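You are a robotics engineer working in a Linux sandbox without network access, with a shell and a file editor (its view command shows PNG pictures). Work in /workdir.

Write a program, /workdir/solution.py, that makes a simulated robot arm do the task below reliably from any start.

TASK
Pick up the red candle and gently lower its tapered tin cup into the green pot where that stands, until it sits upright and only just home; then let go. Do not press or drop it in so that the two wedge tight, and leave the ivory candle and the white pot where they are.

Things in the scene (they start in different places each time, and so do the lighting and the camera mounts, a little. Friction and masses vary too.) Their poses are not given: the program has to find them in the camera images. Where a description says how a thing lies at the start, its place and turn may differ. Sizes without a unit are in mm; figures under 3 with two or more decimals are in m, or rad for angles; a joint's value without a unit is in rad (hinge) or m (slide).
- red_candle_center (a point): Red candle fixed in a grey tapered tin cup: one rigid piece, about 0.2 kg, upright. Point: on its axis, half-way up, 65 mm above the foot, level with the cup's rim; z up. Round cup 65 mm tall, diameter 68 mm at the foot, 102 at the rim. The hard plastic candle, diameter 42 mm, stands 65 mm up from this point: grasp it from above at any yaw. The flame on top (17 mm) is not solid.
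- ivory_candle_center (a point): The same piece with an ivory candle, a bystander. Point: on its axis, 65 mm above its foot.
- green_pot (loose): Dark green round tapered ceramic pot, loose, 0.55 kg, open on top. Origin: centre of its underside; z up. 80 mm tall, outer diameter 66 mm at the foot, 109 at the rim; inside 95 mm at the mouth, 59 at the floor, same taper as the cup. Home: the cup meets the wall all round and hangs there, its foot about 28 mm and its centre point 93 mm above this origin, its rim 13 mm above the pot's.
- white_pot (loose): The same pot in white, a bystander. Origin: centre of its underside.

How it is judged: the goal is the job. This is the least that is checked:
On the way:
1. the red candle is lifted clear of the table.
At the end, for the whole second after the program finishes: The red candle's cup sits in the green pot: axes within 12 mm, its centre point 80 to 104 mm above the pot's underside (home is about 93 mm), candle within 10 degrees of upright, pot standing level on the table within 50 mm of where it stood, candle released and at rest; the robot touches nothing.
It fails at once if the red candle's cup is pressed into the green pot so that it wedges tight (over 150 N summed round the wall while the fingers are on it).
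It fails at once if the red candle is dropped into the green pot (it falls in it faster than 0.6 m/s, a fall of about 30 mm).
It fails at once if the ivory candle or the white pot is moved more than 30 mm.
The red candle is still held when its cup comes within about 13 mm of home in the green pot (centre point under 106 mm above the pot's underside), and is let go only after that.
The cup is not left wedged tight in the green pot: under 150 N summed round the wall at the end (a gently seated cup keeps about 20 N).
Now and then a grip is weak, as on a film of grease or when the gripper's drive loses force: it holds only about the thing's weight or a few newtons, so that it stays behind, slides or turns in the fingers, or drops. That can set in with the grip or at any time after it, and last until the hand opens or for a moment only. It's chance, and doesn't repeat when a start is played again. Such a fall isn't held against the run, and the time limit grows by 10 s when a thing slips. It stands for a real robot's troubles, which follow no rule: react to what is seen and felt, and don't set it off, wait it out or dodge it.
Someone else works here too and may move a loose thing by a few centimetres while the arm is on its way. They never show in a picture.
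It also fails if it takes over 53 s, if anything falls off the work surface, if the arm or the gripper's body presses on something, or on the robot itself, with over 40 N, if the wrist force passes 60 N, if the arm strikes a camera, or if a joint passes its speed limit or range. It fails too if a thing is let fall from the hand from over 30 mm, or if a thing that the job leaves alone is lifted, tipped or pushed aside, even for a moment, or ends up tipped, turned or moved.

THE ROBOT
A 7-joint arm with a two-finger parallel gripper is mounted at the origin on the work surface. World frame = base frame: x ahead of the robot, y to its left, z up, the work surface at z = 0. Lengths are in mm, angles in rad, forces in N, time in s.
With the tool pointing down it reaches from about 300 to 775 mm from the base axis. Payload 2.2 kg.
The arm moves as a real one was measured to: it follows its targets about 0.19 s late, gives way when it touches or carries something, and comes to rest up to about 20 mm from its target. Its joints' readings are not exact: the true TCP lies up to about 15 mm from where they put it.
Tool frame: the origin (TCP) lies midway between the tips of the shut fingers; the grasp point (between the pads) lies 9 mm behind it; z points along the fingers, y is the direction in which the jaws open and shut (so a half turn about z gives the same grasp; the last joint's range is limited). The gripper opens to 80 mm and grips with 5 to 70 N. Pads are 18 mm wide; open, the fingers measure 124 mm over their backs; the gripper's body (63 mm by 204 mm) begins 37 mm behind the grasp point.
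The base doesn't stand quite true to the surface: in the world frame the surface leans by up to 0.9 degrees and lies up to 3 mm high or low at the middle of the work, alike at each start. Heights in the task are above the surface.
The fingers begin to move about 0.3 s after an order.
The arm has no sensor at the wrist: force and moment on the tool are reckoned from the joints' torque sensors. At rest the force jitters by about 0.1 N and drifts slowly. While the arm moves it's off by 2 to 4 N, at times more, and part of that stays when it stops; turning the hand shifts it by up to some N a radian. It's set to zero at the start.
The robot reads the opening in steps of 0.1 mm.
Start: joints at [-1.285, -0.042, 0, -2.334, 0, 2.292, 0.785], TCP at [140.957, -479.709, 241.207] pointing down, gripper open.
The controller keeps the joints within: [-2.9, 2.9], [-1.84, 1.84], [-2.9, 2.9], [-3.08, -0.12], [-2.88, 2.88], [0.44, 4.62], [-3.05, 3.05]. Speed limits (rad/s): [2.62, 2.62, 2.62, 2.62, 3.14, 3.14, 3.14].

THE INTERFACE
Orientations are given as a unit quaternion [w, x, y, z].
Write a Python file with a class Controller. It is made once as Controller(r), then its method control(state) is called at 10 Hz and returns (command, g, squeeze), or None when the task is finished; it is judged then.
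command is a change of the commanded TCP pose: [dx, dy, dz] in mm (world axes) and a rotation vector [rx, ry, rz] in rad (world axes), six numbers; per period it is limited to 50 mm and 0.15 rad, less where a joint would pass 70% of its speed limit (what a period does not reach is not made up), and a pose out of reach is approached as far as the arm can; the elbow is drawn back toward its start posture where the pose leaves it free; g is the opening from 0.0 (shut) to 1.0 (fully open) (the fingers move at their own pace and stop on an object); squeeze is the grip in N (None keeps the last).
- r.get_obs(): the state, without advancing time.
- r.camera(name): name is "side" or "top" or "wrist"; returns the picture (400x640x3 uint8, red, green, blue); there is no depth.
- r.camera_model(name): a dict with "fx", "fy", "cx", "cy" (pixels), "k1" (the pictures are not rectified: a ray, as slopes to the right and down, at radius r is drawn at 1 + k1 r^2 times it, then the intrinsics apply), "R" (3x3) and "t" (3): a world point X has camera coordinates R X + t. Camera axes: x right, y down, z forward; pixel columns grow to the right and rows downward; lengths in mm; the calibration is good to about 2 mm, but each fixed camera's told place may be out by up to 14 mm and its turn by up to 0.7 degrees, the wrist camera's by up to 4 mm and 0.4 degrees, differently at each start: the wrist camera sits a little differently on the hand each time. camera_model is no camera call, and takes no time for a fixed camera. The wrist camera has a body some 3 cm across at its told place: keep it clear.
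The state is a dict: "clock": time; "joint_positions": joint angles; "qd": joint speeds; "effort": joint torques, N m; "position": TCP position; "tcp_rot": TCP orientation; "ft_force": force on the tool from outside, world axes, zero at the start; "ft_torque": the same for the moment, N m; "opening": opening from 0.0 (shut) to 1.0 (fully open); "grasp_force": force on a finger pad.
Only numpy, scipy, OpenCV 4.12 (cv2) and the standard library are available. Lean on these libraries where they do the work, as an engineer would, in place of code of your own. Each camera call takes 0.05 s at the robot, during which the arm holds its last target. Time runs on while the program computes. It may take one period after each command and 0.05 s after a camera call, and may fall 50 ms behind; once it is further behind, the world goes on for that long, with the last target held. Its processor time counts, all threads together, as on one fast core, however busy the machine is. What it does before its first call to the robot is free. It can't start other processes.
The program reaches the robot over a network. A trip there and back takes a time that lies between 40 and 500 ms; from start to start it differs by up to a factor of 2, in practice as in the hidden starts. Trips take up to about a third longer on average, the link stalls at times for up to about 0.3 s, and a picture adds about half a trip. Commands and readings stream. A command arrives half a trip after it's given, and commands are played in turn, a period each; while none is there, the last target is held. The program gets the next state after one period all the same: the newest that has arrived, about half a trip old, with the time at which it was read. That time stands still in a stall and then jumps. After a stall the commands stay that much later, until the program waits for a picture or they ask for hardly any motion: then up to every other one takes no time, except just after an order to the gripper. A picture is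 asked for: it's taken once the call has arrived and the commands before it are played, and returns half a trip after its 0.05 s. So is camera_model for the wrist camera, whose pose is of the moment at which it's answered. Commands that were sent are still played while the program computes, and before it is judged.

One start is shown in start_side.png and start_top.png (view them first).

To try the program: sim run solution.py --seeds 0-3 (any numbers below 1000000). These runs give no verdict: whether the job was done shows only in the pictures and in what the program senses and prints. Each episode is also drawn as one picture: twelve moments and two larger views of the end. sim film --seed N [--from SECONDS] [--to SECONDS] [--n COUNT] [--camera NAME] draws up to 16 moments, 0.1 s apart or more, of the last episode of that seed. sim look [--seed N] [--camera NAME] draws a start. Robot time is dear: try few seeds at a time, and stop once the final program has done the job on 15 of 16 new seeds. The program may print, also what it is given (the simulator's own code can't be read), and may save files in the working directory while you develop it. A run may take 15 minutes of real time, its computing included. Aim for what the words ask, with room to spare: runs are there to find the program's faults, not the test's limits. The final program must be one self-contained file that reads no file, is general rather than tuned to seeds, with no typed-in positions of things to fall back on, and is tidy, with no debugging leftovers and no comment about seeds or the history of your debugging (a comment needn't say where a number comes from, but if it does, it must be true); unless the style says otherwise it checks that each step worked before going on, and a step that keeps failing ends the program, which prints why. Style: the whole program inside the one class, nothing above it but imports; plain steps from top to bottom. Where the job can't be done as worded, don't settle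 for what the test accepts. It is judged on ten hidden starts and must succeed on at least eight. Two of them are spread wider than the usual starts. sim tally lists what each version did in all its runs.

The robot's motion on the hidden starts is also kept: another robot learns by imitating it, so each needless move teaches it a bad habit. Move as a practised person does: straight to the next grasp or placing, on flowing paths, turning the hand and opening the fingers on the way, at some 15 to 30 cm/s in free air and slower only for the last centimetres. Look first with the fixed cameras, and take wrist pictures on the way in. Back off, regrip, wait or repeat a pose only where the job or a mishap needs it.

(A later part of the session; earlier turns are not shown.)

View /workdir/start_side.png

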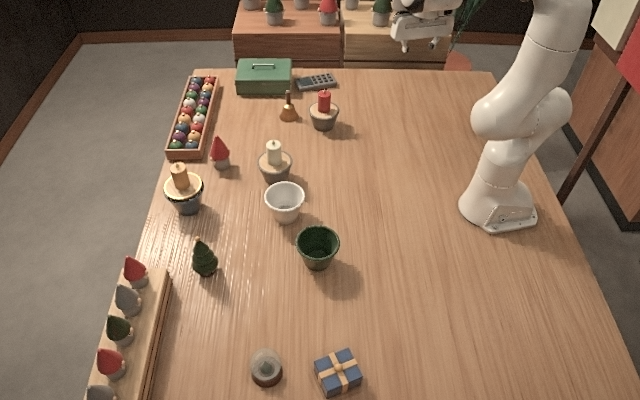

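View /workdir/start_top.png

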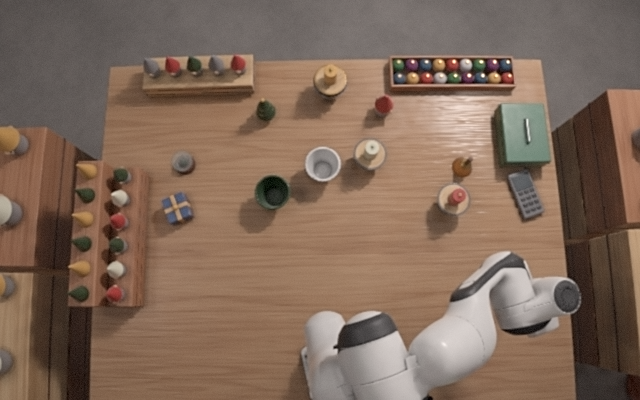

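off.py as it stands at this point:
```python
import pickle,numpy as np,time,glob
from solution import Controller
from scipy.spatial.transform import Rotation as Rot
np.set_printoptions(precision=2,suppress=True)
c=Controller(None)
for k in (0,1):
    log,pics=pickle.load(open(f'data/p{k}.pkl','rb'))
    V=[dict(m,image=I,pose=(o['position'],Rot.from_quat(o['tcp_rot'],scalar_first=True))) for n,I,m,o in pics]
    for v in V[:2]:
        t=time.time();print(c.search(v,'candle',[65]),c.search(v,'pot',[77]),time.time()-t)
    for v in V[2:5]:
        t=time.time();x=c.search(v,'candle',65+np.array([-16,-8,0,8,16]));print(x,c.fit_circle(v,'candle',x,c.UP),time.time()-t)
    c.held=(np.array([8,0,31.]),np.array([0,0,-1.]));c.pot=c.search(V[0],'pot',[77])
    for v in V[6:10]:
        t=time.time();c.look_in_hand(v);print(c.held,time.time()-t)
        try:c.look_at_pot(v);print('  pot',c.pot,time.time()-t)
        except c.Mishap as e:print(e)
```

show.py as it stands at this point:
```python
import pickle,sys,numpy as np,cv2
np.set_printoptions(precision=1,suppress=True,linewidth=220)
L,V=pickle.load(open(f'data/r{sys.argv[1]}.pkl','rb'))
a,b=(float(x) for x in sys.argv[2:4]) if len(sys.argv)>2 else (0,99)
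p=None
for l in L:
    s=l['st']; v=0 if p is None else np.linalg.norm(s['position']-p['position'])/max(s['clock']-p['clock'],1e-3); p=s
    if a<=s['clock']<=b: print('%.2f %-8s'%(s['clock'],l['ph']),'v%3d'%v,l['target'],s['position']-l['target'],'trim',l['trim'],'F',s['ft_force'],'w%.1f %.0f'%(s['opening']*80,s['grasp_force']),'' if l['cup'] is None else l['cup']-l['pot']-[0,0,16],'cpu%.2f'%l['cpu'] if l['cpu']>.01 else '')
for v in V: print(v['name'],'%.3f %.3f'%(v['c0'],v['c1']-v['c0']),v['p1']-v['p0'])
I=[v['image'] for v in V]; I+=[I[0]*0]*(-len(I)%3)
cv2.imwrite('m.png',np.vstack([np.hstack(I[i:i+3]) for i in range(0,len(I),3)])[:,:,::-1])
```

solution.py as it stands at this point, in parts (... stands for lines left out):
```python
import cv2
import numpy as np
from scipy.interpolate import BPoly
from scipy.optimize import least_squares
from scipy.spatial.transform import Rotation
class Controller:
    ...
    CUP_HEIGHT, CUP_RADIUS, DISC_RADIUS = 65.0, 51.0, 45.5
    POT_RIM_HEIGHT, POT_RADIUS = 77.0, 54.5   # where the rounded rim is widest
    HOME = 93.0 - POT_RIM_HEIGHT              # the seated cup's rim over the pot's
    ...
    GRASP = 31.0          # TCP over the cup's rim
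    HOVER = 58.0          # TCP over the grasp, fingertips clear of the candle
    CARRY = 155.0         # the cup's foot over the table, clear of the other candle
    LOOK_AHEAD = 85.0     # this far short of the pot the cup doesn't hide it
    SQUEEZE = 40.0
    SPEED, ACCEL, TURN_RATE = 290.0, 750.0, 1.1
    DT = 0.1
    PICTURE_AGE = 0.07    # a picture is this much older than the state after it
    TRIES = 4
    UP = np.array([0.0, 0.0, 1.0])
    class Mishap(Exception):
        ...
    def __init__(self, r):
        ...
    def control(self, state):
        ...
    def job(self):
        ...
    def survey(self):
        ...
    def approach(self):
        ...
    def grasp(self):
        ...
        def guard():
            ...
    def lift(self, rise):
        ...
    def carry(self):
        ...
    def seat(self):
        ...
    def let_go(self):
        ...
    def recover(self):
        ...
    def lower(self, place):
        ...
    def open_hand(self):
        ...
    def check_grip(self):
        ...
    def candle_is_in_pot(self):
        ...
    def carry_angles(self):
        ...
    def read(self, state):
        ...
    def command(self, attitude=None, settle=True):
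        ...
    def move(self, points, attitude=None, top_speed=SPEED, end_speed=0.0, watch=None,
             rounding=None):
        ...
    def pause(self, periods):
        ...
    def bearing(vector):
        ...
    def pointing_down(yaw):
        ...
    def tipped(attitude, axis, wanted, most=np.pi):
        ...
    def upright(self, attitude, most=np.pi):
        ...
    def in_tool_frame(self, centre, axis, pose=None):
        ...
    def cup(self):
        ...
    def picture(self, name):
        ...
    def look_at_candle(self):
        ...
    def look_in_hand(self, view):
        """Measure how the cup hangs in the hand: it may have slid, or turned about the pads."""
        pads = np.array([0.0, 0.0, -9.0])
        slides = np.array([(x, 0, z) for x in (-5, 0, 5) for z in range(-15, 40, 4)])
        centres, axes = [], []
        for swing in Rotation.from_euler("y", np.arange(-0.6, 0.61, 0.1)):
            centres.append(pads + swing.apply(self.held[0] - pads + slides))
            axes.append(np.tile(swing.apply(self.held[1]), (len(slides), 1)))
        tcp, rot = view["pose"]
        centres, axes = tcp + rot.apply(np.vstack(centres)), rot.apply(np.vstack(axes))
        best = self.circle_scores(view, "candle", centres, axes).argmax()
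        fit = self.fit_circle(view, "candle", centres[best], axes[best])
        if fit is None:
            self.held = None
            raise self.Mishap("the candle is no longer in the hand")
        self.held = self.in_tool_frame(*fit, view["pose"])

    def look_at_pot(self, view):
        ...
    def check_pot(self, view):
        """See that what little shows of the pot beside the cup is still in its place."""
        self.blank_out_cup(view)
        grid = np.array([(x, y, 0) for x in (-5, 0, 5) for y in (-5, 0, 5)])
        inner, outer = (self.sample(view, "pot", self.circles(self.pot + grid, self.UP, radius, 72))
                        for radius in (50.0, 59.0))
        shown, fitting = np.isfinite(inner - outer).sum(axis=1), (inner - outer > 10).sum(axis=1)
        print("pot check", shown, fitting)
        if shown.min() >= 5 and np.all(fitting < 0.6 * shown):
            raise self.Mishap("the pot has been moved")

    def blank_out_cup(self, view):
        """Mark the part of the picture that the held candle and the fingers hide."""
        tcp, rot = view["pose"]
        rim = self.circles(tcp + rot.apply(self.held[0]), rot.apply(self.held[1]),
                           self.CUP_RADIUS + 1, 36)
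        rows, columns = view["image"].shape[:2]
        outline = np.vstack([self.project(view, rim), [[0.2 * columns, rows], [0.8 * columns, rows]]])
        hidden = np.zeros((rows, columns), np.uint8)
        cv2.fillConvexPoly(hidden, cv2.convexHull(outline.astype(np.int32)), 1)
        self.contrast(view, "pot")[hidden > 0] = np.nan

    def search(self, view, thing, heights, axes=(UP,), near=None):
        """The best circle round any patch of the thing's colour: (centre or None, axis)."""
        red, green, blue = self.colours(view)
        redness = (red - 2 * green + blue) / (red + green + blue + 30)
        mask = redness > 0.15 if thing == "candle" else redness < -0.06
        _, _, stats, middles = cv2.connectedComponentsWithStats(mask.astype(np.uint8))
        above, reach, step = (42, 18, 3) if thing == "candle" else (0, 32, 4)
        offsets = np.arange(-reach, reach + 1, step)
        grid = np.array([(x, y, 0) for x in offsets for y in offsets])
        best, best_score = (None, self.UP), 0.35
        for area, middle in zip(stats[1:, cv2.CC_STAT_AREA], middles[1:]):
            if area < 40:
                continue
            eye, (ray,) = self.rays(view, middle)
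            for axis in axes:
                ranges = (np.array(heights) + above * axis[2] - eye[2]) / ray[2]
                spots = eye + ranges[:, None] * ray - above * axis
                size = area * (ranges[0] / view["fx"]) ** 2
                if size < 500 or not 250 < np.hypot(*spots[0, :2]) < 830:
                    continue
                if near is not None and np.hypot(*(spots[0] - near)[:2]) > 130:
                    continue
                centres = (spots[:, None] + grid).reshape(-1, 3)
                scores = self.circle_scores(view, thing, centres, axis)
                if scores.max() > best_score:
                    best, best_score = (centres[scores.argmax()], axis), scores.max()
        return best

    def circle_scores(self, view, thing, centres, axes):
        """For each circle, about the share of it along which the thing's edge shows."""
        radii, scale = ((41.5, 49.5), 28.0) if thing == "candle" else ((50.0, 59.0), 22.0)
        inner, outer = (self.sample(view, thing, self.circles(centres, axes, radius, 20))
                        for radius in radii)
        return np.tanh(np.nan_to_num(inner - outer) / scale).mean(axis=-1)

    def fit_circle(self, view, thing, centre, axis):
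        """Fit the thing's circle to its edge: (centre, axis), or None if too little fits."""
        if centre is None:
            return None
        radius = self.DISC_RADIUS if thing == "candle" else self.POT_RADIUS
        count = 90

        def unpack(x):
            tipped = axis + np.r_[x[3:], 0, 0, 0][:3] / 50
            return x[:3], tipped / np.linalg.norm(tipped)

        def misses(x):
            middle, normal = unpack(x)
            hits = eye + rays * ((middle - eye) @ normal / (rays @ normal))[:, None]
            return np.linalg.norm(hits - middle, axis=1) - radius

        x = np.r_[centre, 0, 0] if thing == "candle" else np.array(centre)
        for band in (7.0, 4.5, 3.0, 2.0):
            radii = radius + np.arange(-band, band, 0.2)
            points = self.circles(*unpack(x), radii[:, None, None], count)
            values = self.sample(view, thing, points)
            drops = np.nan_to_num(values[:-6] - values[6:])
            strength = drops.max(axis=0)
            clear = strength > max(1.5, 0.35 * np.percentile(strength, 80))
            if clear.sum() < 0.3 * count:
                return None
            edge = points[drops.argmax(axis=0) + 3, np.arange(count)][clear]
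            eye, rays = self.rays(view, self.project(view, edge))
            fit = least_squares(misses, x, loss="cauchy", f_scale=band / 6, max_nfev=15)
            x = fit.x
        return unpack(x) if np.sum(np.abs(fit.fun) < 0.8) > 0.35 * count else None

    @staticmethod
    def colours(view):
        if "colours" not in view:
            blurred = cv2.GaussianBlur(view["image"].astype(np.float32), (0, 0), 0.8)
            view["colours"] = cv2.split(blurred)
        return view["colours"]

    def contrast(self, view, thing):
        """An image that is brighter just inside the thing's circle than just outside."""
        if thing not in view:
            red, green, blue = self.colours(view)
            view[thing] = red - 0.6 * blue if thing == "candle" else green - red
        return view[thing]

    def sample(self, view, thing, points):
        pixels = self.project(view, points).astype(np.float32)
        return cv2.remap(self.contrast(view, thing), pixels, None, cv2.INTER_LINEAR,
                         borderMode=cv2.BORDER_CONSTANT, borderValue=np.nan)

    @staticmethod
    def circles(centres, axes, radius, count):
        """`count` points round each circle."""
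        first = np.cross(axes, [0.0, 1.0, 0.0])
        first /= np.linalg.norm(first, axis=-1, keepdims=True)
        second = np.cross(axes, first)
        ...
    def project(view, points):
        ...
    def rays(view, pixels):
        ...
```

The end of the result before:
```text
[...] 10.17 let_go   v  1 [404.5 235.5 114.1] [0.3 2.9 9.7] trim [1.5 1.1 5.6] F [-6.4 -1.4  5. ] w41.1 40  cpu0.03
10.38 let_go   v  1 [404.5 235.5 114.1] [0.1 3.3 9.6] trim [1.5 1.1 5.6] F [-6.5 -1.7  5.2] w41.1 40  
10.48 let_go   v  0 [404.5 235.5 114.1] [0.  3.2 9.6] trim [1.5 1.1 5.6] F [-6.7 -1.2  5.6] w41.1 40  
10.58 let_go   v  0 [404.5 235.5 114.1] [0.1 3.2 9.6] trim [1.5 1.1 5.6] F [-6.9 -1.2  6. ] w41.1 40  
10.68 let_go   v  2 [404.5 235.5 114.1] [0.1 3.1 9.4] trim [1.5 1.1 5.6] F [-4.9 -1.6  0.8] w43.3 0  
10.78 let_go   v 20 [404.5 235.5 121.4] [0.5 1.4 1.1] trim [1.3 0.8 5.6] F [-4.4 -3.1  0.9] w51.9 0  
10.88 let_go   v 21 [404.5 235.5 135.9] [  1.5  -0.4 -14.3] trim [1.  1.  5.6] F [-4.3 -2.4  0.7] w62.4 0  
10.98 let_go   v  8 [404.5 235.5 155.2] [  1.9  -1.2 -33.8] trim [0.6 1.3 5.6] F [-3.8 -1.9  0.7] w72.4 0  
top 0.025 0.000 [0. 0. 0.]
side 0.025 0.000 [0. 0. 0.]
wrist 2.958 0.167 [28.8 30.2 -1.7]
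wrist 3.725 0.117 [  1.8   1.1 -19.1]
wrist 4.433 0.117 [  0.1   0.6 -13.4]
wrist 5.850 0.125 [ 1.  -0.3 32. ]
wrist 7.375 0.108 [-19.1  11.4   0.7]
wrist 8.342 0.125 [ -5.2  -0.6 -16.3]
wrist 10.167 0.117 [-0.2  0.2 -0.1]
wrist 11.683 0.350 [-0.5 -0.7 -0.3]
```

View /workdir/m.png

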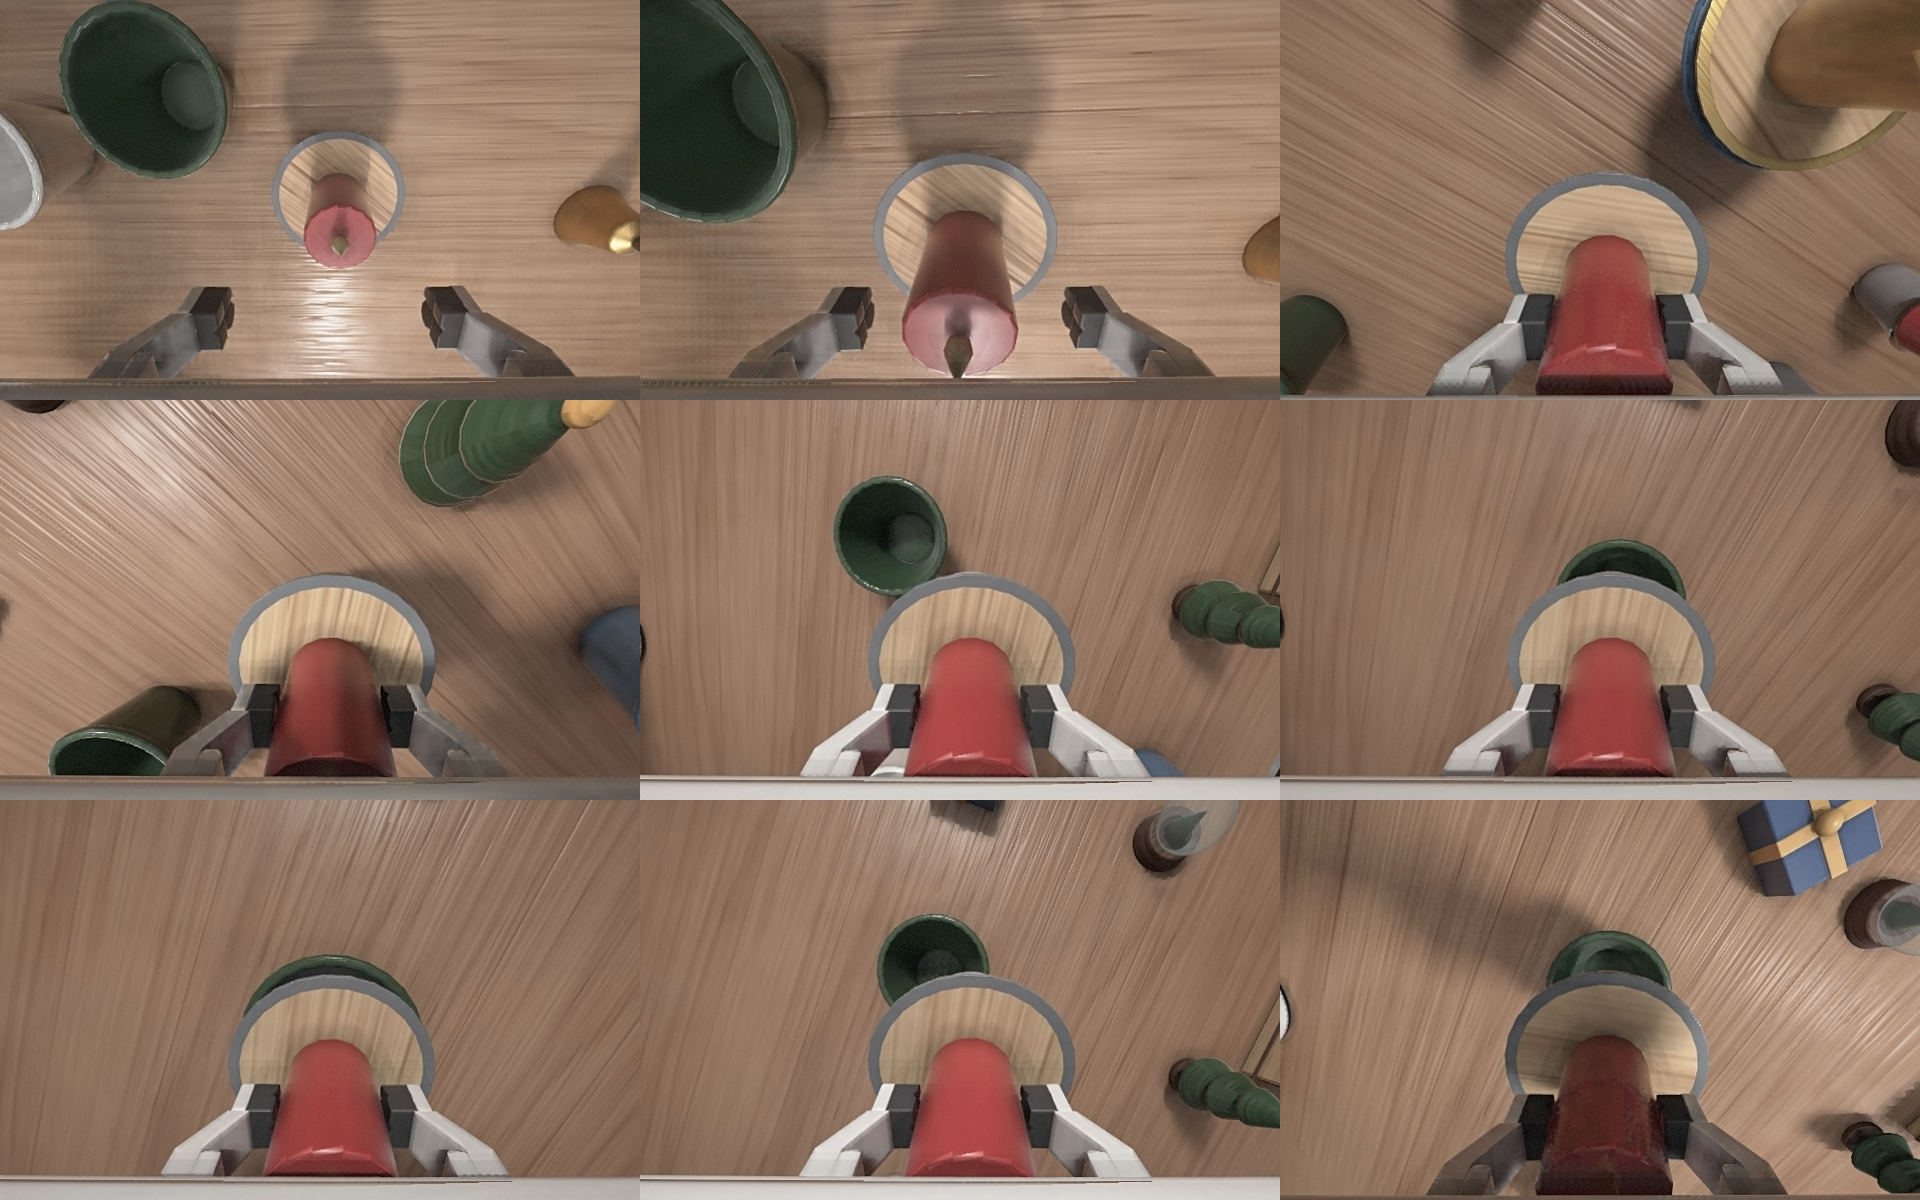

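```bash
cd /workdir; cat > e2.py <<'E'
exec(open('ed.py').read())
body('contrast','''
    def contrast(self, view, thing):
        """An image that is 1 just inside the thing's circle and 0 just outside, in sun or
        shade: tan against grey for the candle, green against wood for the pot."""
        if thing not in view:
            red, green, blue = self.colours(view)
            if thing == "candle":
                view[thing] = np.clip((red - blue) / (red + blue + 20) / 0.17, 0, 1)
            else:
                view[thing] = np.clip(1 - (red - green) / (red + green + 20) / 0.11, 0, 1.3)
        return view[thing]
''')
body('circle_scores','''
    def circle_scores(self, view, thing, centres, axes):
        """For each circle, about the share of it along which the thing's edge shows."""
        radii = (41.5, 48.5) if thing == "candle" else (50.0, 59.0)
        inner, outer = (self.sample(view, thing, self.circles(centres, axes, radius, 20))
                        for radius in radii)
        return np.nan_to_num(inner - outer).mean(axis=-1)
''')
rep("max(1.5, 0.35 * np.percentile(strength, 80))","max(0.05, 0.4 * np.percentile(strength, 80))")
rep("inner - outer > 10","inner - outer > 0.4")
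rep('''        pads = np.array([0.0, 0.0, -9.0])
''','''        tcp, rot = view["pose"]
        fingertips = self.project(view, tcp + rot.apply([13.0, 0.0, 0.0]))
        self.contrast(view, "candle")[int(fingertips[1]):] = np.nan
        pads = np.array([0.0, 0.0, -9.0])
''')
rep('''        tcp, rot = view["pose"]
        centres, axes = tcp''','''        centres, axes = tcp''')
rep("redness > 0.15 if","redness > 0.12 if")
rep("(42, 18, 3) if","(42, 24, 3) if")
open('solution.py','w').write(s)
E
python3 e2.py
cat > off.py <<'E'
import pickle,numpy as np,time,glob,sys
from solution import Controller
np.set_printoptions(precision=2,suppress=True)
class C(Controller):
    def __init__(s): pass
    def circle_scores(s,*a):
        r=super().circle_scores(*a); s.sc.append(round(float(r.max()),2)); return r
    def picture(s,n): return s.v
c=C()
for k in sys.argv[1:]:
    L,V=pickle.load(open(f'data/r{k}.pkl','rb')); print('run',k); held=None
    for i,v in enumerate(V):
        v={a:b for a,b in v.items() if a not in('colours',)}; cand,pot=v.pop('candle'),v.pop('pot'); c.sc=[]; c.v=v; t=time.process_time()
        try:
            if v['name']!='wrist': o=(c.search(v,'candle',[65])[0],c.search(v,'pot',[77])[0])
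            elif v['held'] is None:
                c.candle,c.axis,held=cand,c.UP,None; c.look_at_candle(); o=(c.candle,c.axis)
            else:
                c.held=held or v['held']; c.look_in_hand(v); held=c.held; o=['hand',*held]; c.pot=pot
                try: c.look_at_pot(v); o+=['pot',c.pot]
                except c.Mishap: pass
        except c.Mishap as e: o=[e]
        print(' ',i,v['name'],*o,c.sc,'%.2f'%(time.process_time()-t))
E
OMP_NUM_THREADS=1 python3 off.py 0 1 2 3 4 5
```

```text
run 0
  0 top None [ 401.91 -372.05   77.  ] [0.0, 0.03, 0.03, 0.03, 0.18, 0.7, 0.09, 0.18, 0.09] 0.06
  1 wrist [ 461.7  -165.12   74.03] [0. 0. 1.] [0.65] 0.06
  2 wrist [ 462.75 -165.71   73.55] [0. 0. 1.] [0.67] 0.06
  3 wrist hand [ 0.58  0.24 26.34] [-0.04  0.01 -1.  ] [0.55, 0.19] 0.06
  4 wrist hand [ 0.52  0.25 26.6 ] [-0.03  0.01 -1.  ] pot [ 403.66 -368.36   77.11] [0.55, 1.17] 0.10
  5 wrist hand [-0.04  0.3  26.9 ] [-0.02  0.01 -1.  ] [0.56, 0.11] 0.06
  6 wrist [ 402.21 -369.05  101.4 ] [0. 0. 1.] [0.71] 0.05
run 1
  0 top None [ 596.53 -305.9    77.  ] [0.02, 0.03, 0.03, 0.03, 0.14, 0.74, 0.16, 0.07, 0.07] 0.05
  1 wrist [ 607.08 -100.81   73.29] [0. 0. 1.] [0.68] 0.06
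  2 wrist [ 624.06 -109.14   72.75] [0. 0. 1.] [0.68] 0.07
  3 wrist [ 626.25 -109.     73.41] [0. 0. 1.] [0.71] 0.06
  4 wrist hand [-5.68  0.7  29.38] [-0.01  0.01 -1.  ] [0.52, 0.2] 0.07
  5 wrist hand [-5.86  0.84 30.27] [-0.02 -0.   -1.  ] pot [ 582.66 -315.99   77.81] [0.49, 1.14] 0.10
  6 wrist hand [-6.02  0.76 30.15] [-0.01 -0.   -1.  ] [0.52, 0.12] 0.06
  7 wrist [ 583.26 -316.14  101.21] [0. 0. 1.] [0.65, 0.13] 0.07
run 2
  0 top None [636.84 -84.8   77.  ] [0.01, 0.05, 0.04, 0.05, 0.2, 0.62, 0.13, 0.15, 0.11] 0.04
  1 wrist [ 587.51 -219.3    69.62] [0. 0. 1.] [0.65] 0.08
  2 wrist [ 587.46 -222.28   67.89] [0. 0. 1.] [0.64] 0.06
  3 wrist [ 587.13 -220.18   66.91] [0. 0. 1.] [0.7] 0.06
  4 wrist [ 588.52 -222.97   71.55] [0. 0. 1.] [0.56] 0.06
  5 wrist [ 587.98 -221.68   68.87] [0. 0. 1.] [0.69] 0.06
  6 wrist [ 587.19 -220.19   67.28] [0. 0. 1.] [0.69] 0.06
  7 wrist [ 588.05 -222.86   71.46] [0. 0. 1.] [0.57] 0.07
  8 wrist [ 587.98 -221.56   70.27] [0. 0. 1.] [0.69] 0.06
  9 wrist [ 587.24 -220.15   68.43] [0. 0. 1.] [0.7] 0.05
  10 wrist [ 588.   -222.86   71.24] [0. 0. 1.] [0.58] 0.07
  11 wrist [ 587.99 -221.53   67.65] [0. 0. 1.] [0.66] 0.06
  12 wrist [ 587.25 -220.16   67.27] [0. 0. 1.] [0.7] 0.06
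run 3
  0 top None [ 618.43 -165.6    77.  ] [0.02, 0.04, 0.05, 0.05, 0.13, 0.48, 0.16, 0.12, 0.13, 0.11] 0.05
  1 wrist [557.63 -55.23  74.71] [0. 0. 1.] [0.74] 0.06
  2 wrist [560.14 -53.17  74.2 ] [0. 0. 1.] [0.73] 0.06
  3 wrist [559.84 -51.51  73.74] [0. 0. 1.] [0.72] 0.06
  4 wrist hand [-0.84  1.7  28.74] [-0.03 -0.   -1.  ] pot [ 625.05 -170.86   86.25] [0.44, 0.67] 0.11
  5 wrist hand [-0.87  1.69 28.61] [-0.03 -0.   -1.  ] pot [ 624.99 -174.55   82.04] [0.55, 0.92] 0.09
  6 wrist hand [-0.88  1.67 28.99] [-0.03 -0.   -1.  ] pot [ 620.61 -171.78   77.95] [0.53, 0.55] 0.09
  7 wrist hand [-1.22  1.64 29.04] [-0.03 -0.   -1.  ] [0.54] 0.06
  8 wrist [ 623.13 -173.9   103.64] [0. 0. 1.] [0.11, 0.67] 0.07
run 4
  0 top None [394.25 236.9   77.  ] [0.0, 0.09, 0.04, 0.03, 0.2, 0.65, 0.13, 0.16, 0.12] 0.05
  1 side None [400.92 249.46  77.  ] [0.02, 0.07, 0.33, 0.6] 0.03
  2 wrist [683.    48.11  74.4 ] [0. 0. 1.] [0.92, 0.04] 0.06
  3 wrist [684.51  48.93  74.18] [0. 0. 1.] [0.63, 0.09] 0.06
  4 wrist [683.42  50.37  73.23] [0. 0. 1.] [0.75] 0.06
  5 wrist hand [-0.7   0.03 25.96] [-0.02 -0.02 -1.  ] [0.54, 0.2] 0.06
  6 wrist hand [-0.72  0.03 25.83] [-0.01 -0.03 -1.  ] pot [403.67 234.15  70.5 ] [0.53, 1.19] 0.09
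  7 wrist hand [-0.81 -0.01 25.78] [-0.   -0.03 -1.  ] pot [405.08 237.03  71.82] [0.52, 0.51] 0.09
  8 wrist hand [-0.82 -0.01 25.82] [-0.01 -0.02 -1.  ] [0.53, 0.14] 0.06
  9 wrist [402.87 240.39  98.95] [0. 0. 1.] [0.73] 0.05
run 5
  0 top None [434.76 215.12  77.  ] [0.09, 0.03, 0.04, 0.09, 0.17, 0.73, 0.08, 0.13] 0.04
  1 wrist [644.81 185.12  70.46] [0. 0. 1.] [0.64] 0.06
  2 wrist [645.7  185.25  69.4 ] [0. 0. 1.] [0.69] 0.06
  3 wrist [644.47 186.74  68.31] [0. 0. 1.] [0.71] 0.06
  4 wrist hand [-0.92  2.08 23.63] [-0.02 -0.03 -1.  ] [0.41, 0.45] 0.10
  5 wrist hand [-0.84  2.1  23.45] [-0.02 -0.03 -1.  ] pot [443.59 214.19  67.61] [0.54, 0.98] 0.09
  6 wrist hand [-0.88  2.08 23.39] [-0.02 -0.03 -1.  ] pot [446.18 217.36  69.52] [0.53, 0.55] 0.08
  7 wrist hand [-1.99  2.06 23.41] [ 0.01 -0.03 -1.  ] [0.53, 0.2] 0.06
  8 wrist hand [-1.01  2.09 23.4 ] [-0.02 -0.03 -1.  ] pot [442.06 215.64  67.17] [0.54, 0.71] 0.08
  9 wrist hand [-1.02  2.06 23.47] [-0.01 -0.03 -1.  ] [0.53] 0.05
  10 wrist hand [-2.03  2.07 23.28] [ 0.02 -0.03 -1.  ] [0.53, 0.19] 0.05
  11 wrist hand [-1.01  2.11 23.38] [-0.01 -0.03 -1.  ] pot [442.52 217.79  66.97] [0.54, 0.8] 0.09
  12 wrist hand [-0.88  2.1  23.5 ] [-0.02 -0.03 -1.  ] [0.53, 0.38] 0.09
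  13 wrist hand [-2.16  2.02 23.19] [ 0.03 -0.03 -1.  ] [0.53, 0.24] 0.06
  14 wrist hand [-1.21  2.05 23.19] [-0.   -0.03 -1.  ] pot [445.69 219.53  67.58] [0.54, 0.8] 0.08
  15 wrist hand [-1.13  1.95 23.43] [-0.01 -0.03 -1.  ] pot [445.1  222.49  71.38] [0.53, 0.5] 0.08
  16 wrist hand [-1.97  1.99 23.23] [ 0.02 -0.02 -1.  ] [0.53, 0.21] 0.06
```

```bash
cd /workdir; python3 show.py 5 18 20 | head -20; cat > t.py <<'E'
import pickle,numpy as np,cv2
from solution import Controller as C
c=C.__new__(C);O=[]
for k,i,p in[(1,5,[583.73,-315.25,82.24]),(3,5,[625.28,-173.71,85.19]),(4,6,[404.59,234.19,73.37]),(5,5,[444.34,214.52,70.91]),(0,4,[404.26,-367.57,81.42]),(5,14,[445.86,219.88,71.49])]:
    v=pickle.load(open(f'data/r{k}.pkl','rb'))[1][i];p=np.array(p)
    u=c.project(v,p).astype(int);x0,y0=max(u[0]-80,0),max(u[1]-80,0)
    I=cv2.resize(v['image'][y0:y0+160,x0:x0+160],None,fx=4,fy=4,interpolation=cv2.INTER_CUBIC)
    for q in c.project(v,c.circles(p,c.UP,54.5,24)): cv2.circle(I,tuple(((q-[x0,y0]+.5)*4-.5).round().astype(int).tolist()),1,(255,255,0),-1)
    O.append(I)
cv2.imwrite('m.png',np.vstack([np.hstack(O[:3]),np.hstack(O[3:])])[:,:,::-1])
E
python3 t.py
```

View /workdir/m.png

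```text
18.13 seat     v107 [444.8 220.  157. ] [-1.5 -3.4 21.3] trim [0.5 2.5 2.6] F [ 2.5 -6.3 -1.9] w41.1 40 [-1.5 -3.4 68.9] 
18.23 seat     v 45 [444.8 220.  148.6] [-1.  -3.4 25.1] trim [0.5 3.  2.6] F [ 2.8 -6.9 -1. ] w41.1 40 [-1.  -3.4 64.4] 
18.33 seat     v 47 [444.8 220.  141. ] [ 0.3 -3.2 28.1] trim [0.3 3.3 2.6] F [ 3.3 -5.8 -0.5] w41.1 40 [ 0.3 -3.2 59.8] 
18.43 seat     v 68 [444.7 220.  134.3] [ 1.  -3.2 28. ] trim [0.  3.6 2.6] F [ 3.9 -6.1 -1.5] w41.1 40 [ 1.  -3.2 52.9] 
18.53 seat     v 83 [444.7 220.  128.7] [ 1.  -2.9 25.2] trim [-0.1  3.9  2.6] F [ 3.9 -6.7 -1.6] w41.1 40 [ 1.  -2.9 44.6] 
18.63 seat     v 86 [444.7 220.  124.4] [ 0.6 -2.4 20.8] trim [-0.1  4.2  2.6] F [ 2.4 -7.  -2. ] w41.1 40 [ 0.6 -2.4 35.9] 
18.73 seat     v 78 [444.8 220.1 121.2] [ 0.3 -2.  16.2] trim [-0.   4.4  2.6] F [ 3.5 -6.4 -2.1] w41.1 40 [ 0.3 -2.  28. ] 
18.82 seat     v 63 [444.8 220.1 118.8] [-0.  -1.1 12.9] trim [0.  4.4 2.6] F [ 2.7 -5.7 -0.6] w41.1 40 [-0.  -1.1 22.3] 
18.93 seat     v 47 [444.8 220.  117. ] [-0.6  0.4 10.2] trim [0.  4.4 2.6] F [ 2.6 -5.4  1.8] w41.1 40 [-0.6  0.4 17.8] 
19.02 seat     v 20 [444.8 220.  115.2] [-0.4  1.3 10.2] trim [0.  4.4 2.6] F [ 1.3 -6.4  3.2] w41.1 40 [-0.4  1.3 16. ] 
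19.13 seat     v  1 [444.7 220.  113.4] [-0.3  1.4 11.9] trim [0.  4.4 2.6] F [ 0.9 -6.7  3.5] w41.1 40 [-0.3  1.4 15.9] 
19.23 seat     v  2 [444.7 220.  111.6] [-0.2  1.4 13.5] trim [0.  4.4 2.6] F [ 0.6 -6.3  3.8] w41.1 40 [-0.2  1.4 15.7] 
19.33 seat     v  6 [444.7 220.  115.2] [0.1 1.5 9.3] trim [0.  4.4 2.6] F [ 1.4 -6.8  4.4] w41.1 40 [ 0.2  1.5 15.1] 
19.43          v  9 [444.7 220.  115.2] [0.4 1.5 8.4] trim [0.  4.4 2.6] F [ 2.2 -7.3  5.1] w41.1 40 [ 0.6  1.1 16.8] cpu0.07
top 0.025 0.000 [0. 0. 0.]
wrist 3.042 0.325 [44.4 74.9 -5.1]
wrist 3.967 0.125 [  3.    4.9 -23.7]
wrist 4.683 0.125 [  0.2   1.  -13.6]
wrist 6.108 0.108 [ 0.9 -0.1 27.9]
wrist 7.325 0.117 [-18.4  -3.2   1.5]
```

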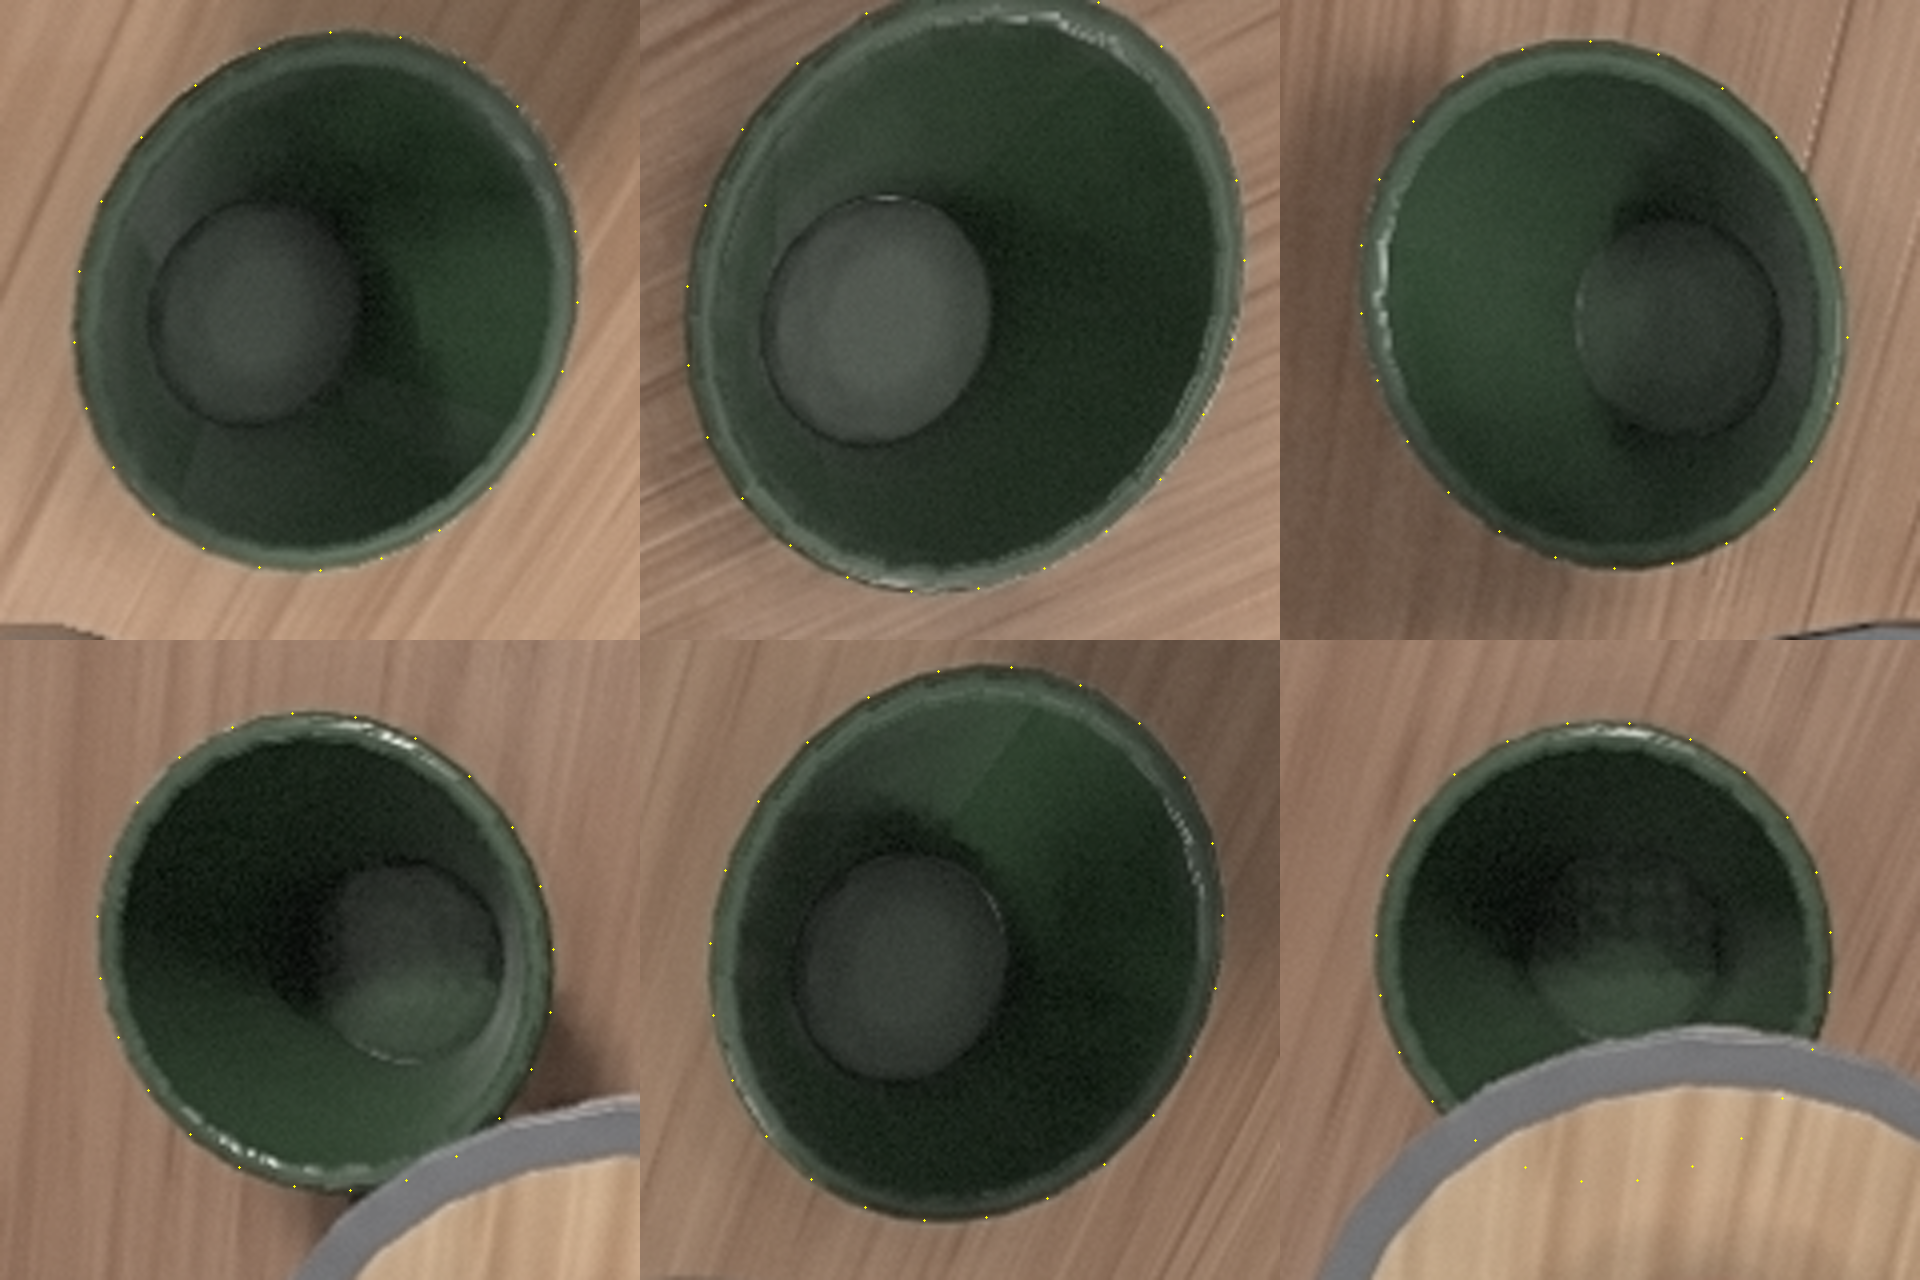

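```bash
cd /workdir; cat > e3.py <<'E'
exec(open('ed.py').read())
body('contrast','''
    def contrast(self, view, thing):
        """Two images, both higher just inside the thing's circle than just outside: its
        tint (tan on grey, green on wood), which shadows and grain leave alone, and its
        brightness, which is sharper.  NaN marks what is known to be hidden."""
        if thing not in view:
            red, green, blue = self.colours(view)
            if thing == "candle":
                tint, light = (red - blue) / (red + blue + 20) / 0.17, red - 0.5 * blue
            else:
                tint, light = 1 - (red - green) / (red + green + 20) / 0.11, -red
            view[thing] = cv2.merge([np.clip(tint, 0, 1), light / 60])
        return view[thing]
''')
body('circle_scores','''
    def circle_scores(self, view, thing, centres, axes):
        """For each circle, about the share of it along which the thing's edge shows."""
        radii = (41.5, 49.0) if thing == "candle" else (51.0, 58.0)
        inner, outer = (self.sample(view, thing, self.circles(centres, axes, radius, 20))
                        for radius in radii)
        return np.tanh(np.nan_to_num(inner - outer).sum(axis=-1)).mean(axis=-1)
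''')
body('sample','''
    def sample(self, view, thing, points):
        pixels = self.project(view, points).astype(np.float32)
        return cv2.remap(self.contrast(view, thing), pixels, None, cv2.INTER_LINEAR,
                         borderMode=cv2.BORDER_CONSTANT, borderValue=(np.nan, np.nan))
''')
rep("for band in (7.0, 4.5, 3.0, 2.0):","for band, channel in ((7.0, 0), (4.0, 0), (2.5, 1), (2.0, 1)):")
rep("values = self.sample(view, thing, points)","values = self.sample(view, thing, points)[..., channel]")
rep("> 0.35 * count else","> 0.25 * count else")
rep("< 0.3 * count","< 0.2 * count")
rep("best_score = (None, self.UP), 0.35","best_score = (None, self.UP), 0.25")
open('solution.py','w').write(s)
E
python3 e3.py;OMP_NUM_THREADS=1 python3 off.py 0 1 2 3 4 5
```

```text
run 0
  0 top [ 470.44 -191.22   65.  ] [ 401.91 -372.05   77.  ] [0.11, 0.46, 0.2, 0.14, 0.29, 0.8, 0.22, 0.33, 0.23] 0.04
  1 wrist [ 461.85 -161.78   68.42] [0. 0. 1.] [0.78] 0.05
  2 wrist [ 461.58 -164.81   69.72] [0. 0. 1.] [0.68] 0.05
  3 wrist hand [-0.4   0.24 28.08] [-0.04  0.01 -1.  ] [0.56, 0.2] 0.05
  4 wrist hand [-0.42  0.26 28.23] [-0.04  0.02 -1.  ] pot [ 404.43 -367.48   81.84] [0.53, 0.95] 0.07
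  5 wrist hand [-1.02  0.24 28.13] [-0.02  0.01 -1.  ] [0.57, 0.15] 0.05
  6 wrist [ 401.7  -367.51   97.82] [0. 0. 1.] [0.72] 0.05
run 1
  0 top [621.44 -89.63  65.  ] [ 596.53 -305.9    77.  ] [0.09, 0.45, 0.2, 0.19, 0.29, 0.79, 0.25, 0.2, 0.23] 0.05
  1 wrist [606.73 -99.28  68.53] [0. 0. 1.] [0.79] 0.08
  2 wrist [ 623.17 -108.74   68.94] [0. 0. 1.] [0.73] 0.08
  3 wrist [ 625.36 -108.49   70.43] [0. 0. 1.] [0.7] 0.07
  4 wrist hand [-6.67  0.66 31.34] [-0.03  0.01 -1.  ] [0.52, 0.25] 0.07
  5 wrist hand [-6.66  0.71 31.46] [-0.03  0.   -1.  ] pot [ 583.9  -315.12   82.48] [0.56, 0.97] 0.11
  6 wrist hand [-6.96  0.7  31.57] [-0.03  0.   -1.  ] [0.54, 0.16] 0.08
  7 wrist [ 582.46 -314.4    97.13] [0. 0. 1.] [0.75, 0.17] 0.08
run 2
  0 top [ 568.17 -210.25   65.  ] [640.84 -84.8   77.  ] [0.04, 0.37, 0.16, 0.14, 0.24, 0.8, 0.24, 0.23, 0.18] 0.06
  1 wrist [ 588.1  -218.29   65.29] [0. 0. 1.] [0.73] 0.08
  2 wrist [ 586.11 -222.38   64.23] [0. 0. 1.] [0.73] 0.07
  3 wrist [ 586.15 -220.13   65.17] [0. 0. 1.] [0.71] 0.07
  4 wrist [ 586.79 -222.82   66.66] [0. 0. 1.] [0.77] 0.07
  5 wrist [ 586.56 -221.61   65.29] [0. 0. 1.] [0.73] 0.06
  6 wrist [ 586.12 -220.08   65.45] [0. 0. 1.] [0.68] 0.07
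  7 wrist [ 586.39 -222.77   66.48] [0. 0. 1.] [0.78] 0.07
  8 wrist [ 586.56 -221.51   66.69] [0. 0. 1.] [0.73] 0.07
  9 wrist [ 586.13 -220.12   66.43] [0. 0. 1.] [0.68] 0.06
  10 wrist [ 586.34 -222.76   66.3 ] [0. 0. 1.] [0.78] 0.07
  11 wrist [ 586.54 -221.45   63.92] [0. 0. 1.] [0.73] 0.07
  12 wrist [ 586.16 -220.06   65.44] [0. 0. 1.] [0.68] 0.07
run 3
  0 top [551.37 -48.59  65.  ] [ 614.43 -165.6    77.  ] [0.06, 0.36, 0.17, 0.15, 0.19, 0.64, 0.21, 0.2, 0.22, 0.17] 0.06
  1 wrist [557.69 -53.58  70.41] [0. 0. 1.] [0.78] 0.07
  2 wrist [558.83 -52.89  70.05] [0. 0. 1.] [0.75] 0.07
  3 wrist [558.81 -51.17  71.63] [0. 0. 1.] [0.74] 0.07
  4 wrist hand [-1.9   1.65 30.25] [-0.03 -0.   -1.  ] pot [ 624.7  -170.34   86.57] [0.49, 0.57] 0.12
  5 wrist hand [-1.83  1.71 30.13] [-0.03  0.   -1.  ] pot [ 625.27 -173.31   85.52] [0.57, 0.83] 0.11
  6 wrist hand [-1.77  1.69 30.07] [-0.03 -0.   -1.  ] pot [ 621.84 -172.52   83.14] [0.55, 0.47] 0.12
  7 wrist hand [-2.1   1.69 30.15] [-0.02 -0.   -1.  ] [0.56] 0.07
  8 wrist [ 621.64 -173.13  100.37] [0. 0. 1.] [0.14, 0.74] 0.07
run 4
  0 top [680.44  54.7   65.  ] [394.25 236.9   77.  ] [0.08, 0.5, 0.19, 0.13, 0.33, 0.83, 0.22, 0.27, 0.21] 0.05
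  1 side [681.44  63.58  65.  ] [396.92 249.46  77.  ] [0.06, 0.43, 0.42, 0.79] 0.04
  2 wrist [682.86  48.71  69.64] [0. 0. 1.] [0.95, 0.04] 0.08
  3 wrist [683.43  48.02  70.19] [0. 0. 1.] [0.75, 0.08] 0.08
  4 wrist [682.54  49.82  71.17] [0. 0. 1.] [0.77] 0.06
  5 wrist hand [-1.65  0.06 27.34] [-0.02 -0.02 -1.  ] [0.54, 0.23] 0.08
  6 wrist hand [-1.65  0.07 27.39] [-0.02 -0.03 -1.  ] pot [404.88 234.28  74.44] [0.53, 0.94] 0.10
  7 wrist hand [-1.66  0.06 27.36] [-0.02 -0.03 -1.  ] pot [404.37 238.09  75.93] [0.55, 0.48] 0.09
  8 wrist hand [-1.81  0.01 27.07] [-0.   -0.02 -1.  ] [0.56, 0.17] 0.07
  9 wrist [403.51 239.04  95.47] [0. 0. 1.] [0.69] 0.07
run 5
  0 top [632.09 186.16  65.  ] [434.76 215.12  77.  ] [0.17, 0.38, 0.26, 0.19, 0.26, 0.8, 0.17, 0.24] 0.05
  1 wrist [644.94 185.75  65.81] [0. 0. 1.] [0.78] 0.07
  2 wrist [644.83 184.19  65.49] [0. 0. 1.] [0.75] 0.08
  3 wrist [643.76 185.97  66.3 ] [0. 0. 1.] [0.76] 0.07
  4 wrist hand [-1.93  2.14 24.83] [-0.01 -0.03 -1.  ] [0.45, 0.33] 0.13
  5 wrist hand [-1.83  2.15 24.98] [-0.02 -0.03 -1.  ] pot [445.17 214.23  72.05] [0.55, 0.81] 0.11
  6 wrist hand [-1.79  2.14 24.99] [-0.02 -0.03 -1.  ] pot [445.64 218.45  72.87] [0.55, 0.43] 0.10
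  7 wrist hand [-2.99  2.13 24.91] [ 0.01 -0.03 -1.  ] [0.54, 0.15] 0.07
  8 wrist hand [-1.95  2.16 24.86] [-0.02 -0.03 -1.  ] pot [442.74 215.69  72.78] [0.55, 0.59] 0.11
  9 wrist hand [-1.88  2.14 24.83] [-0.02 -0.03 -1.  ] [0.55] 0.07
  10 wrist hand [-3.    2.12 24.8 ] [ 0.02 -0.03 -1.  ] [0.54, 0.18] 0.08
  11 wrist hand [-1.86  2.18 24.93] [-0.02 -0.03 -1.  ] pot [442.94 218.16  72.99] [0.55, 0.63] 0.10
  12 wrist hand [-1.84  2.19 24.94] [-0.02 -0.03 -1.  ] pot [443.69 219.13  72.82] [0.55, 0.33] 0.11
  13 wrist hand [-3.01  2.07 24.8 ] [ 0.02 -0.02 -1.  ] [0.54, 0.18] 0.08
  14 wrist hand [-2.08  2.1  24.93] [-0.01 -0.02 -1.  ] pot [445.98 219.92  73.21] [0.55, 0.63] 0.09
  15 wrist hand [-2.13  2.07 24.81] [-0.01 -0.03 -1.  ] pot [444.73 223.41  74.6 ] [0.55, 0.38] 0.10
  16 wrist hand [-2.95  2.02 24.87] [ 0.02 -0.03 -1.  ] [0.55, 0.15] 0.08
```

```bash
cd /workdir; cat > t.py <<'E'
import pickle,numpy as np,glob
from solution import Controller
np.set_printoptions(precision=2,suppress=True)
class C(Controller):
    def __init__(s): pass
    def circle_scores(self, view, thing, centres, axes):
        o=[]
        for radii in ((41.5,49),(41,51)):
            inner, outer = (self.sample(view, thing, self.circles(centres, axes, r, 20)) for r in radii)
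            d=np.nan_to_num(inner-outer)
            o+=[np.tanh(d.sum(-1)).mean(-1).max(),np.tanh(d[...,1]*2).mean(-1).max(),np.median(d[...,1],axis=-1).max(),np.percentile(d[...,1],30,axis=-1).max()]
        print('   ',centres.mean(0).round(),np.array(o)); return d[...,0].mean(-1)
c=C();Vs=[]
for f in glob.glob('data/s*.pkl'):
    d=pickle.load(open(f,'rb'));Vs+=[dict(d[n+'_m'],image=d[n],name=n) for n in('top','side')]
for f in sorted(glob.glob('data/r*.pkl')):
    Vs+=[{a:b for a,b in v.items() if a not in('candle','pot','colours')} for v in pickle.load(open(f,'rb'))[1] if v['name']!='wrist']
for v in Vs: print(v['name']);c.search(v,'candle',[65])
E
python3 t.py
```

```text
top
    [ 776. -155.   65.] [0.13 0.24 0.13 0.04 0.17 0.29 0.16 0.05]
    [ 686. -181.   65.] [0.44 0.74 0.5  0.44 0.49 0.81 0.58 0.53]
    [401. 649.  65.] [0.28 0.44 0.29 0.16 0.34 0.51 0.43 0.21]
    [188. 648.  65.] [0.2  0.31 0.19 0.07 0.24 0.36 0.21 0.09]
side
    [ 671. -146.   65.] [0.4  0.67 0.51 0.45 0.47 0.73 0.58 0.52]
    [772. -93.  65.] [0.1  0.2  0.08 0.05 0.11 0.21 0.11 0.06]
top
    [ 755. -108.   65.] [ 0.11  0.16  0.04 -0.    0.13  0.18  0.04 -0.  ]
    [ 606. -185.   65.] [0.47 0.76 0.51 0.47 0.53 0.83 0.6  0.58]
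    [377. 657.  65.] [0.21 0.35 0.21 0.14 0.25 0.42 0.27 0.17]
    [164. 656.  65.] [0.19 0.27 0.17 0.05 0.23 0.32 0.22 0.05]
side
    [ 612. -193.   65.] [0.37 0.61 0.5  0.36 0.43 0.66 0.59 0.44]
    [ 775. -109.   65.] [0.15 0.24 0.08 0.05 0.18 0.27 0.1  0.05]
top
    [ 722. -229.   65.] [0.11 0.21 0.1  0.02 0.15 0.27 0.12 0.02]
    [ 473. -191.   65.] [0.46 0.75 0.49 0.46 0.51 0.81 0.58 0.55]
    [391. 624.  65.] [0.2  0.33 0.18 0.09 0.25 0.38 0.22 0.12]
    [177. 624.  65.] [0.14 0.22 0.11 0.05 0.16 0.23 0.12 0.06]
top
    [ 781. -165.   65.] [ 0.09  0.13  0.05 -0.01  0.11  0.16  0.06 -0.01]
    [621. -90.  65.] [0.45 0.74 0.47 0.45 0.51 0.81 0.57 0.54]
    [405. 645.  65.] [0.2  0.33 0.19 0.07 0.26 0.4  0.27 0.15]
    [193. 642.  65.] [0.19 0.32 0.14 0.06 0.22 0.35 0.17 0.08]
top
    [ 728. -197.   65.] [0.04 0.07 0.02 0.   0.04 0.08 0.02 0.01]
    [ 568. -210.   65.] [0.37 0.62 0.39 0.35 0.4  0.66 0.45 0.41]
    [382. 631.  65.] [0.16 0.29 0.14 0.07 0.2  0.35 0.18 0.1 ]
    [172. 630.  65.] [0.14 0.23 0.16 0.1  0.17 0.27 0.18 0.11]
top
    [ 746. -177.   65.] [0.06 0.11 0.04 0.01 0.07 0.13 0.04 0.01]
    [551. -49.  65.] [0.36 0.6  0.35 0.32 0.4  0.68 0.42 0.37]
    [381. 626.  65.] [0.17 0.29 0.21 0.07 0.2  0.34 0.25 0.08]
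    [167. 623.  65.] [0.15 0.24 0.14 0.09 0.18 0.27 0.17 0.1 ]
top
    [ 736. -202.   65.] [0.08 0.16 0.1  0.02 0.1  0.18 0.11 0.02]
    [674.  55.  65.] [0.5  0.73 0.41 0.38 0.57 0.81 0.54 0.46]
    [388. 630.  65.] [0.19 0.31 0.18 0.11 0.23 0.36 0.23 0.15]
    [175. 628.  65.] [0.13 0.23 0.16 0.03 0.15 0.25 0.2  0.04]
side
    [ 747. -152.   65.] [0.06 0.12 0.06 0.01 0.07 0.12 0.07 0.  ]
    [678.  73.  65.] [0.43 0.62 0.63 0.42 0.46 0.62 0.75 0.48]
top
    [ 752. -224.   65.] [0.17 0.25 0.18 0.01 0.22 0.31 0.22 0.02]
    [632. 186.  65.] [0.38 0.65 0.38 0.36 0.41 0.72 0.45 0.41]
    [390. 633.  65.] [0.26 0.44 0.24 0.15 0.32 0.52 0.35 0.18]
    [179. 631.  65.] [0.19 0.34 0.19 0.1  0.23 0.38 0.25 0.13]
```

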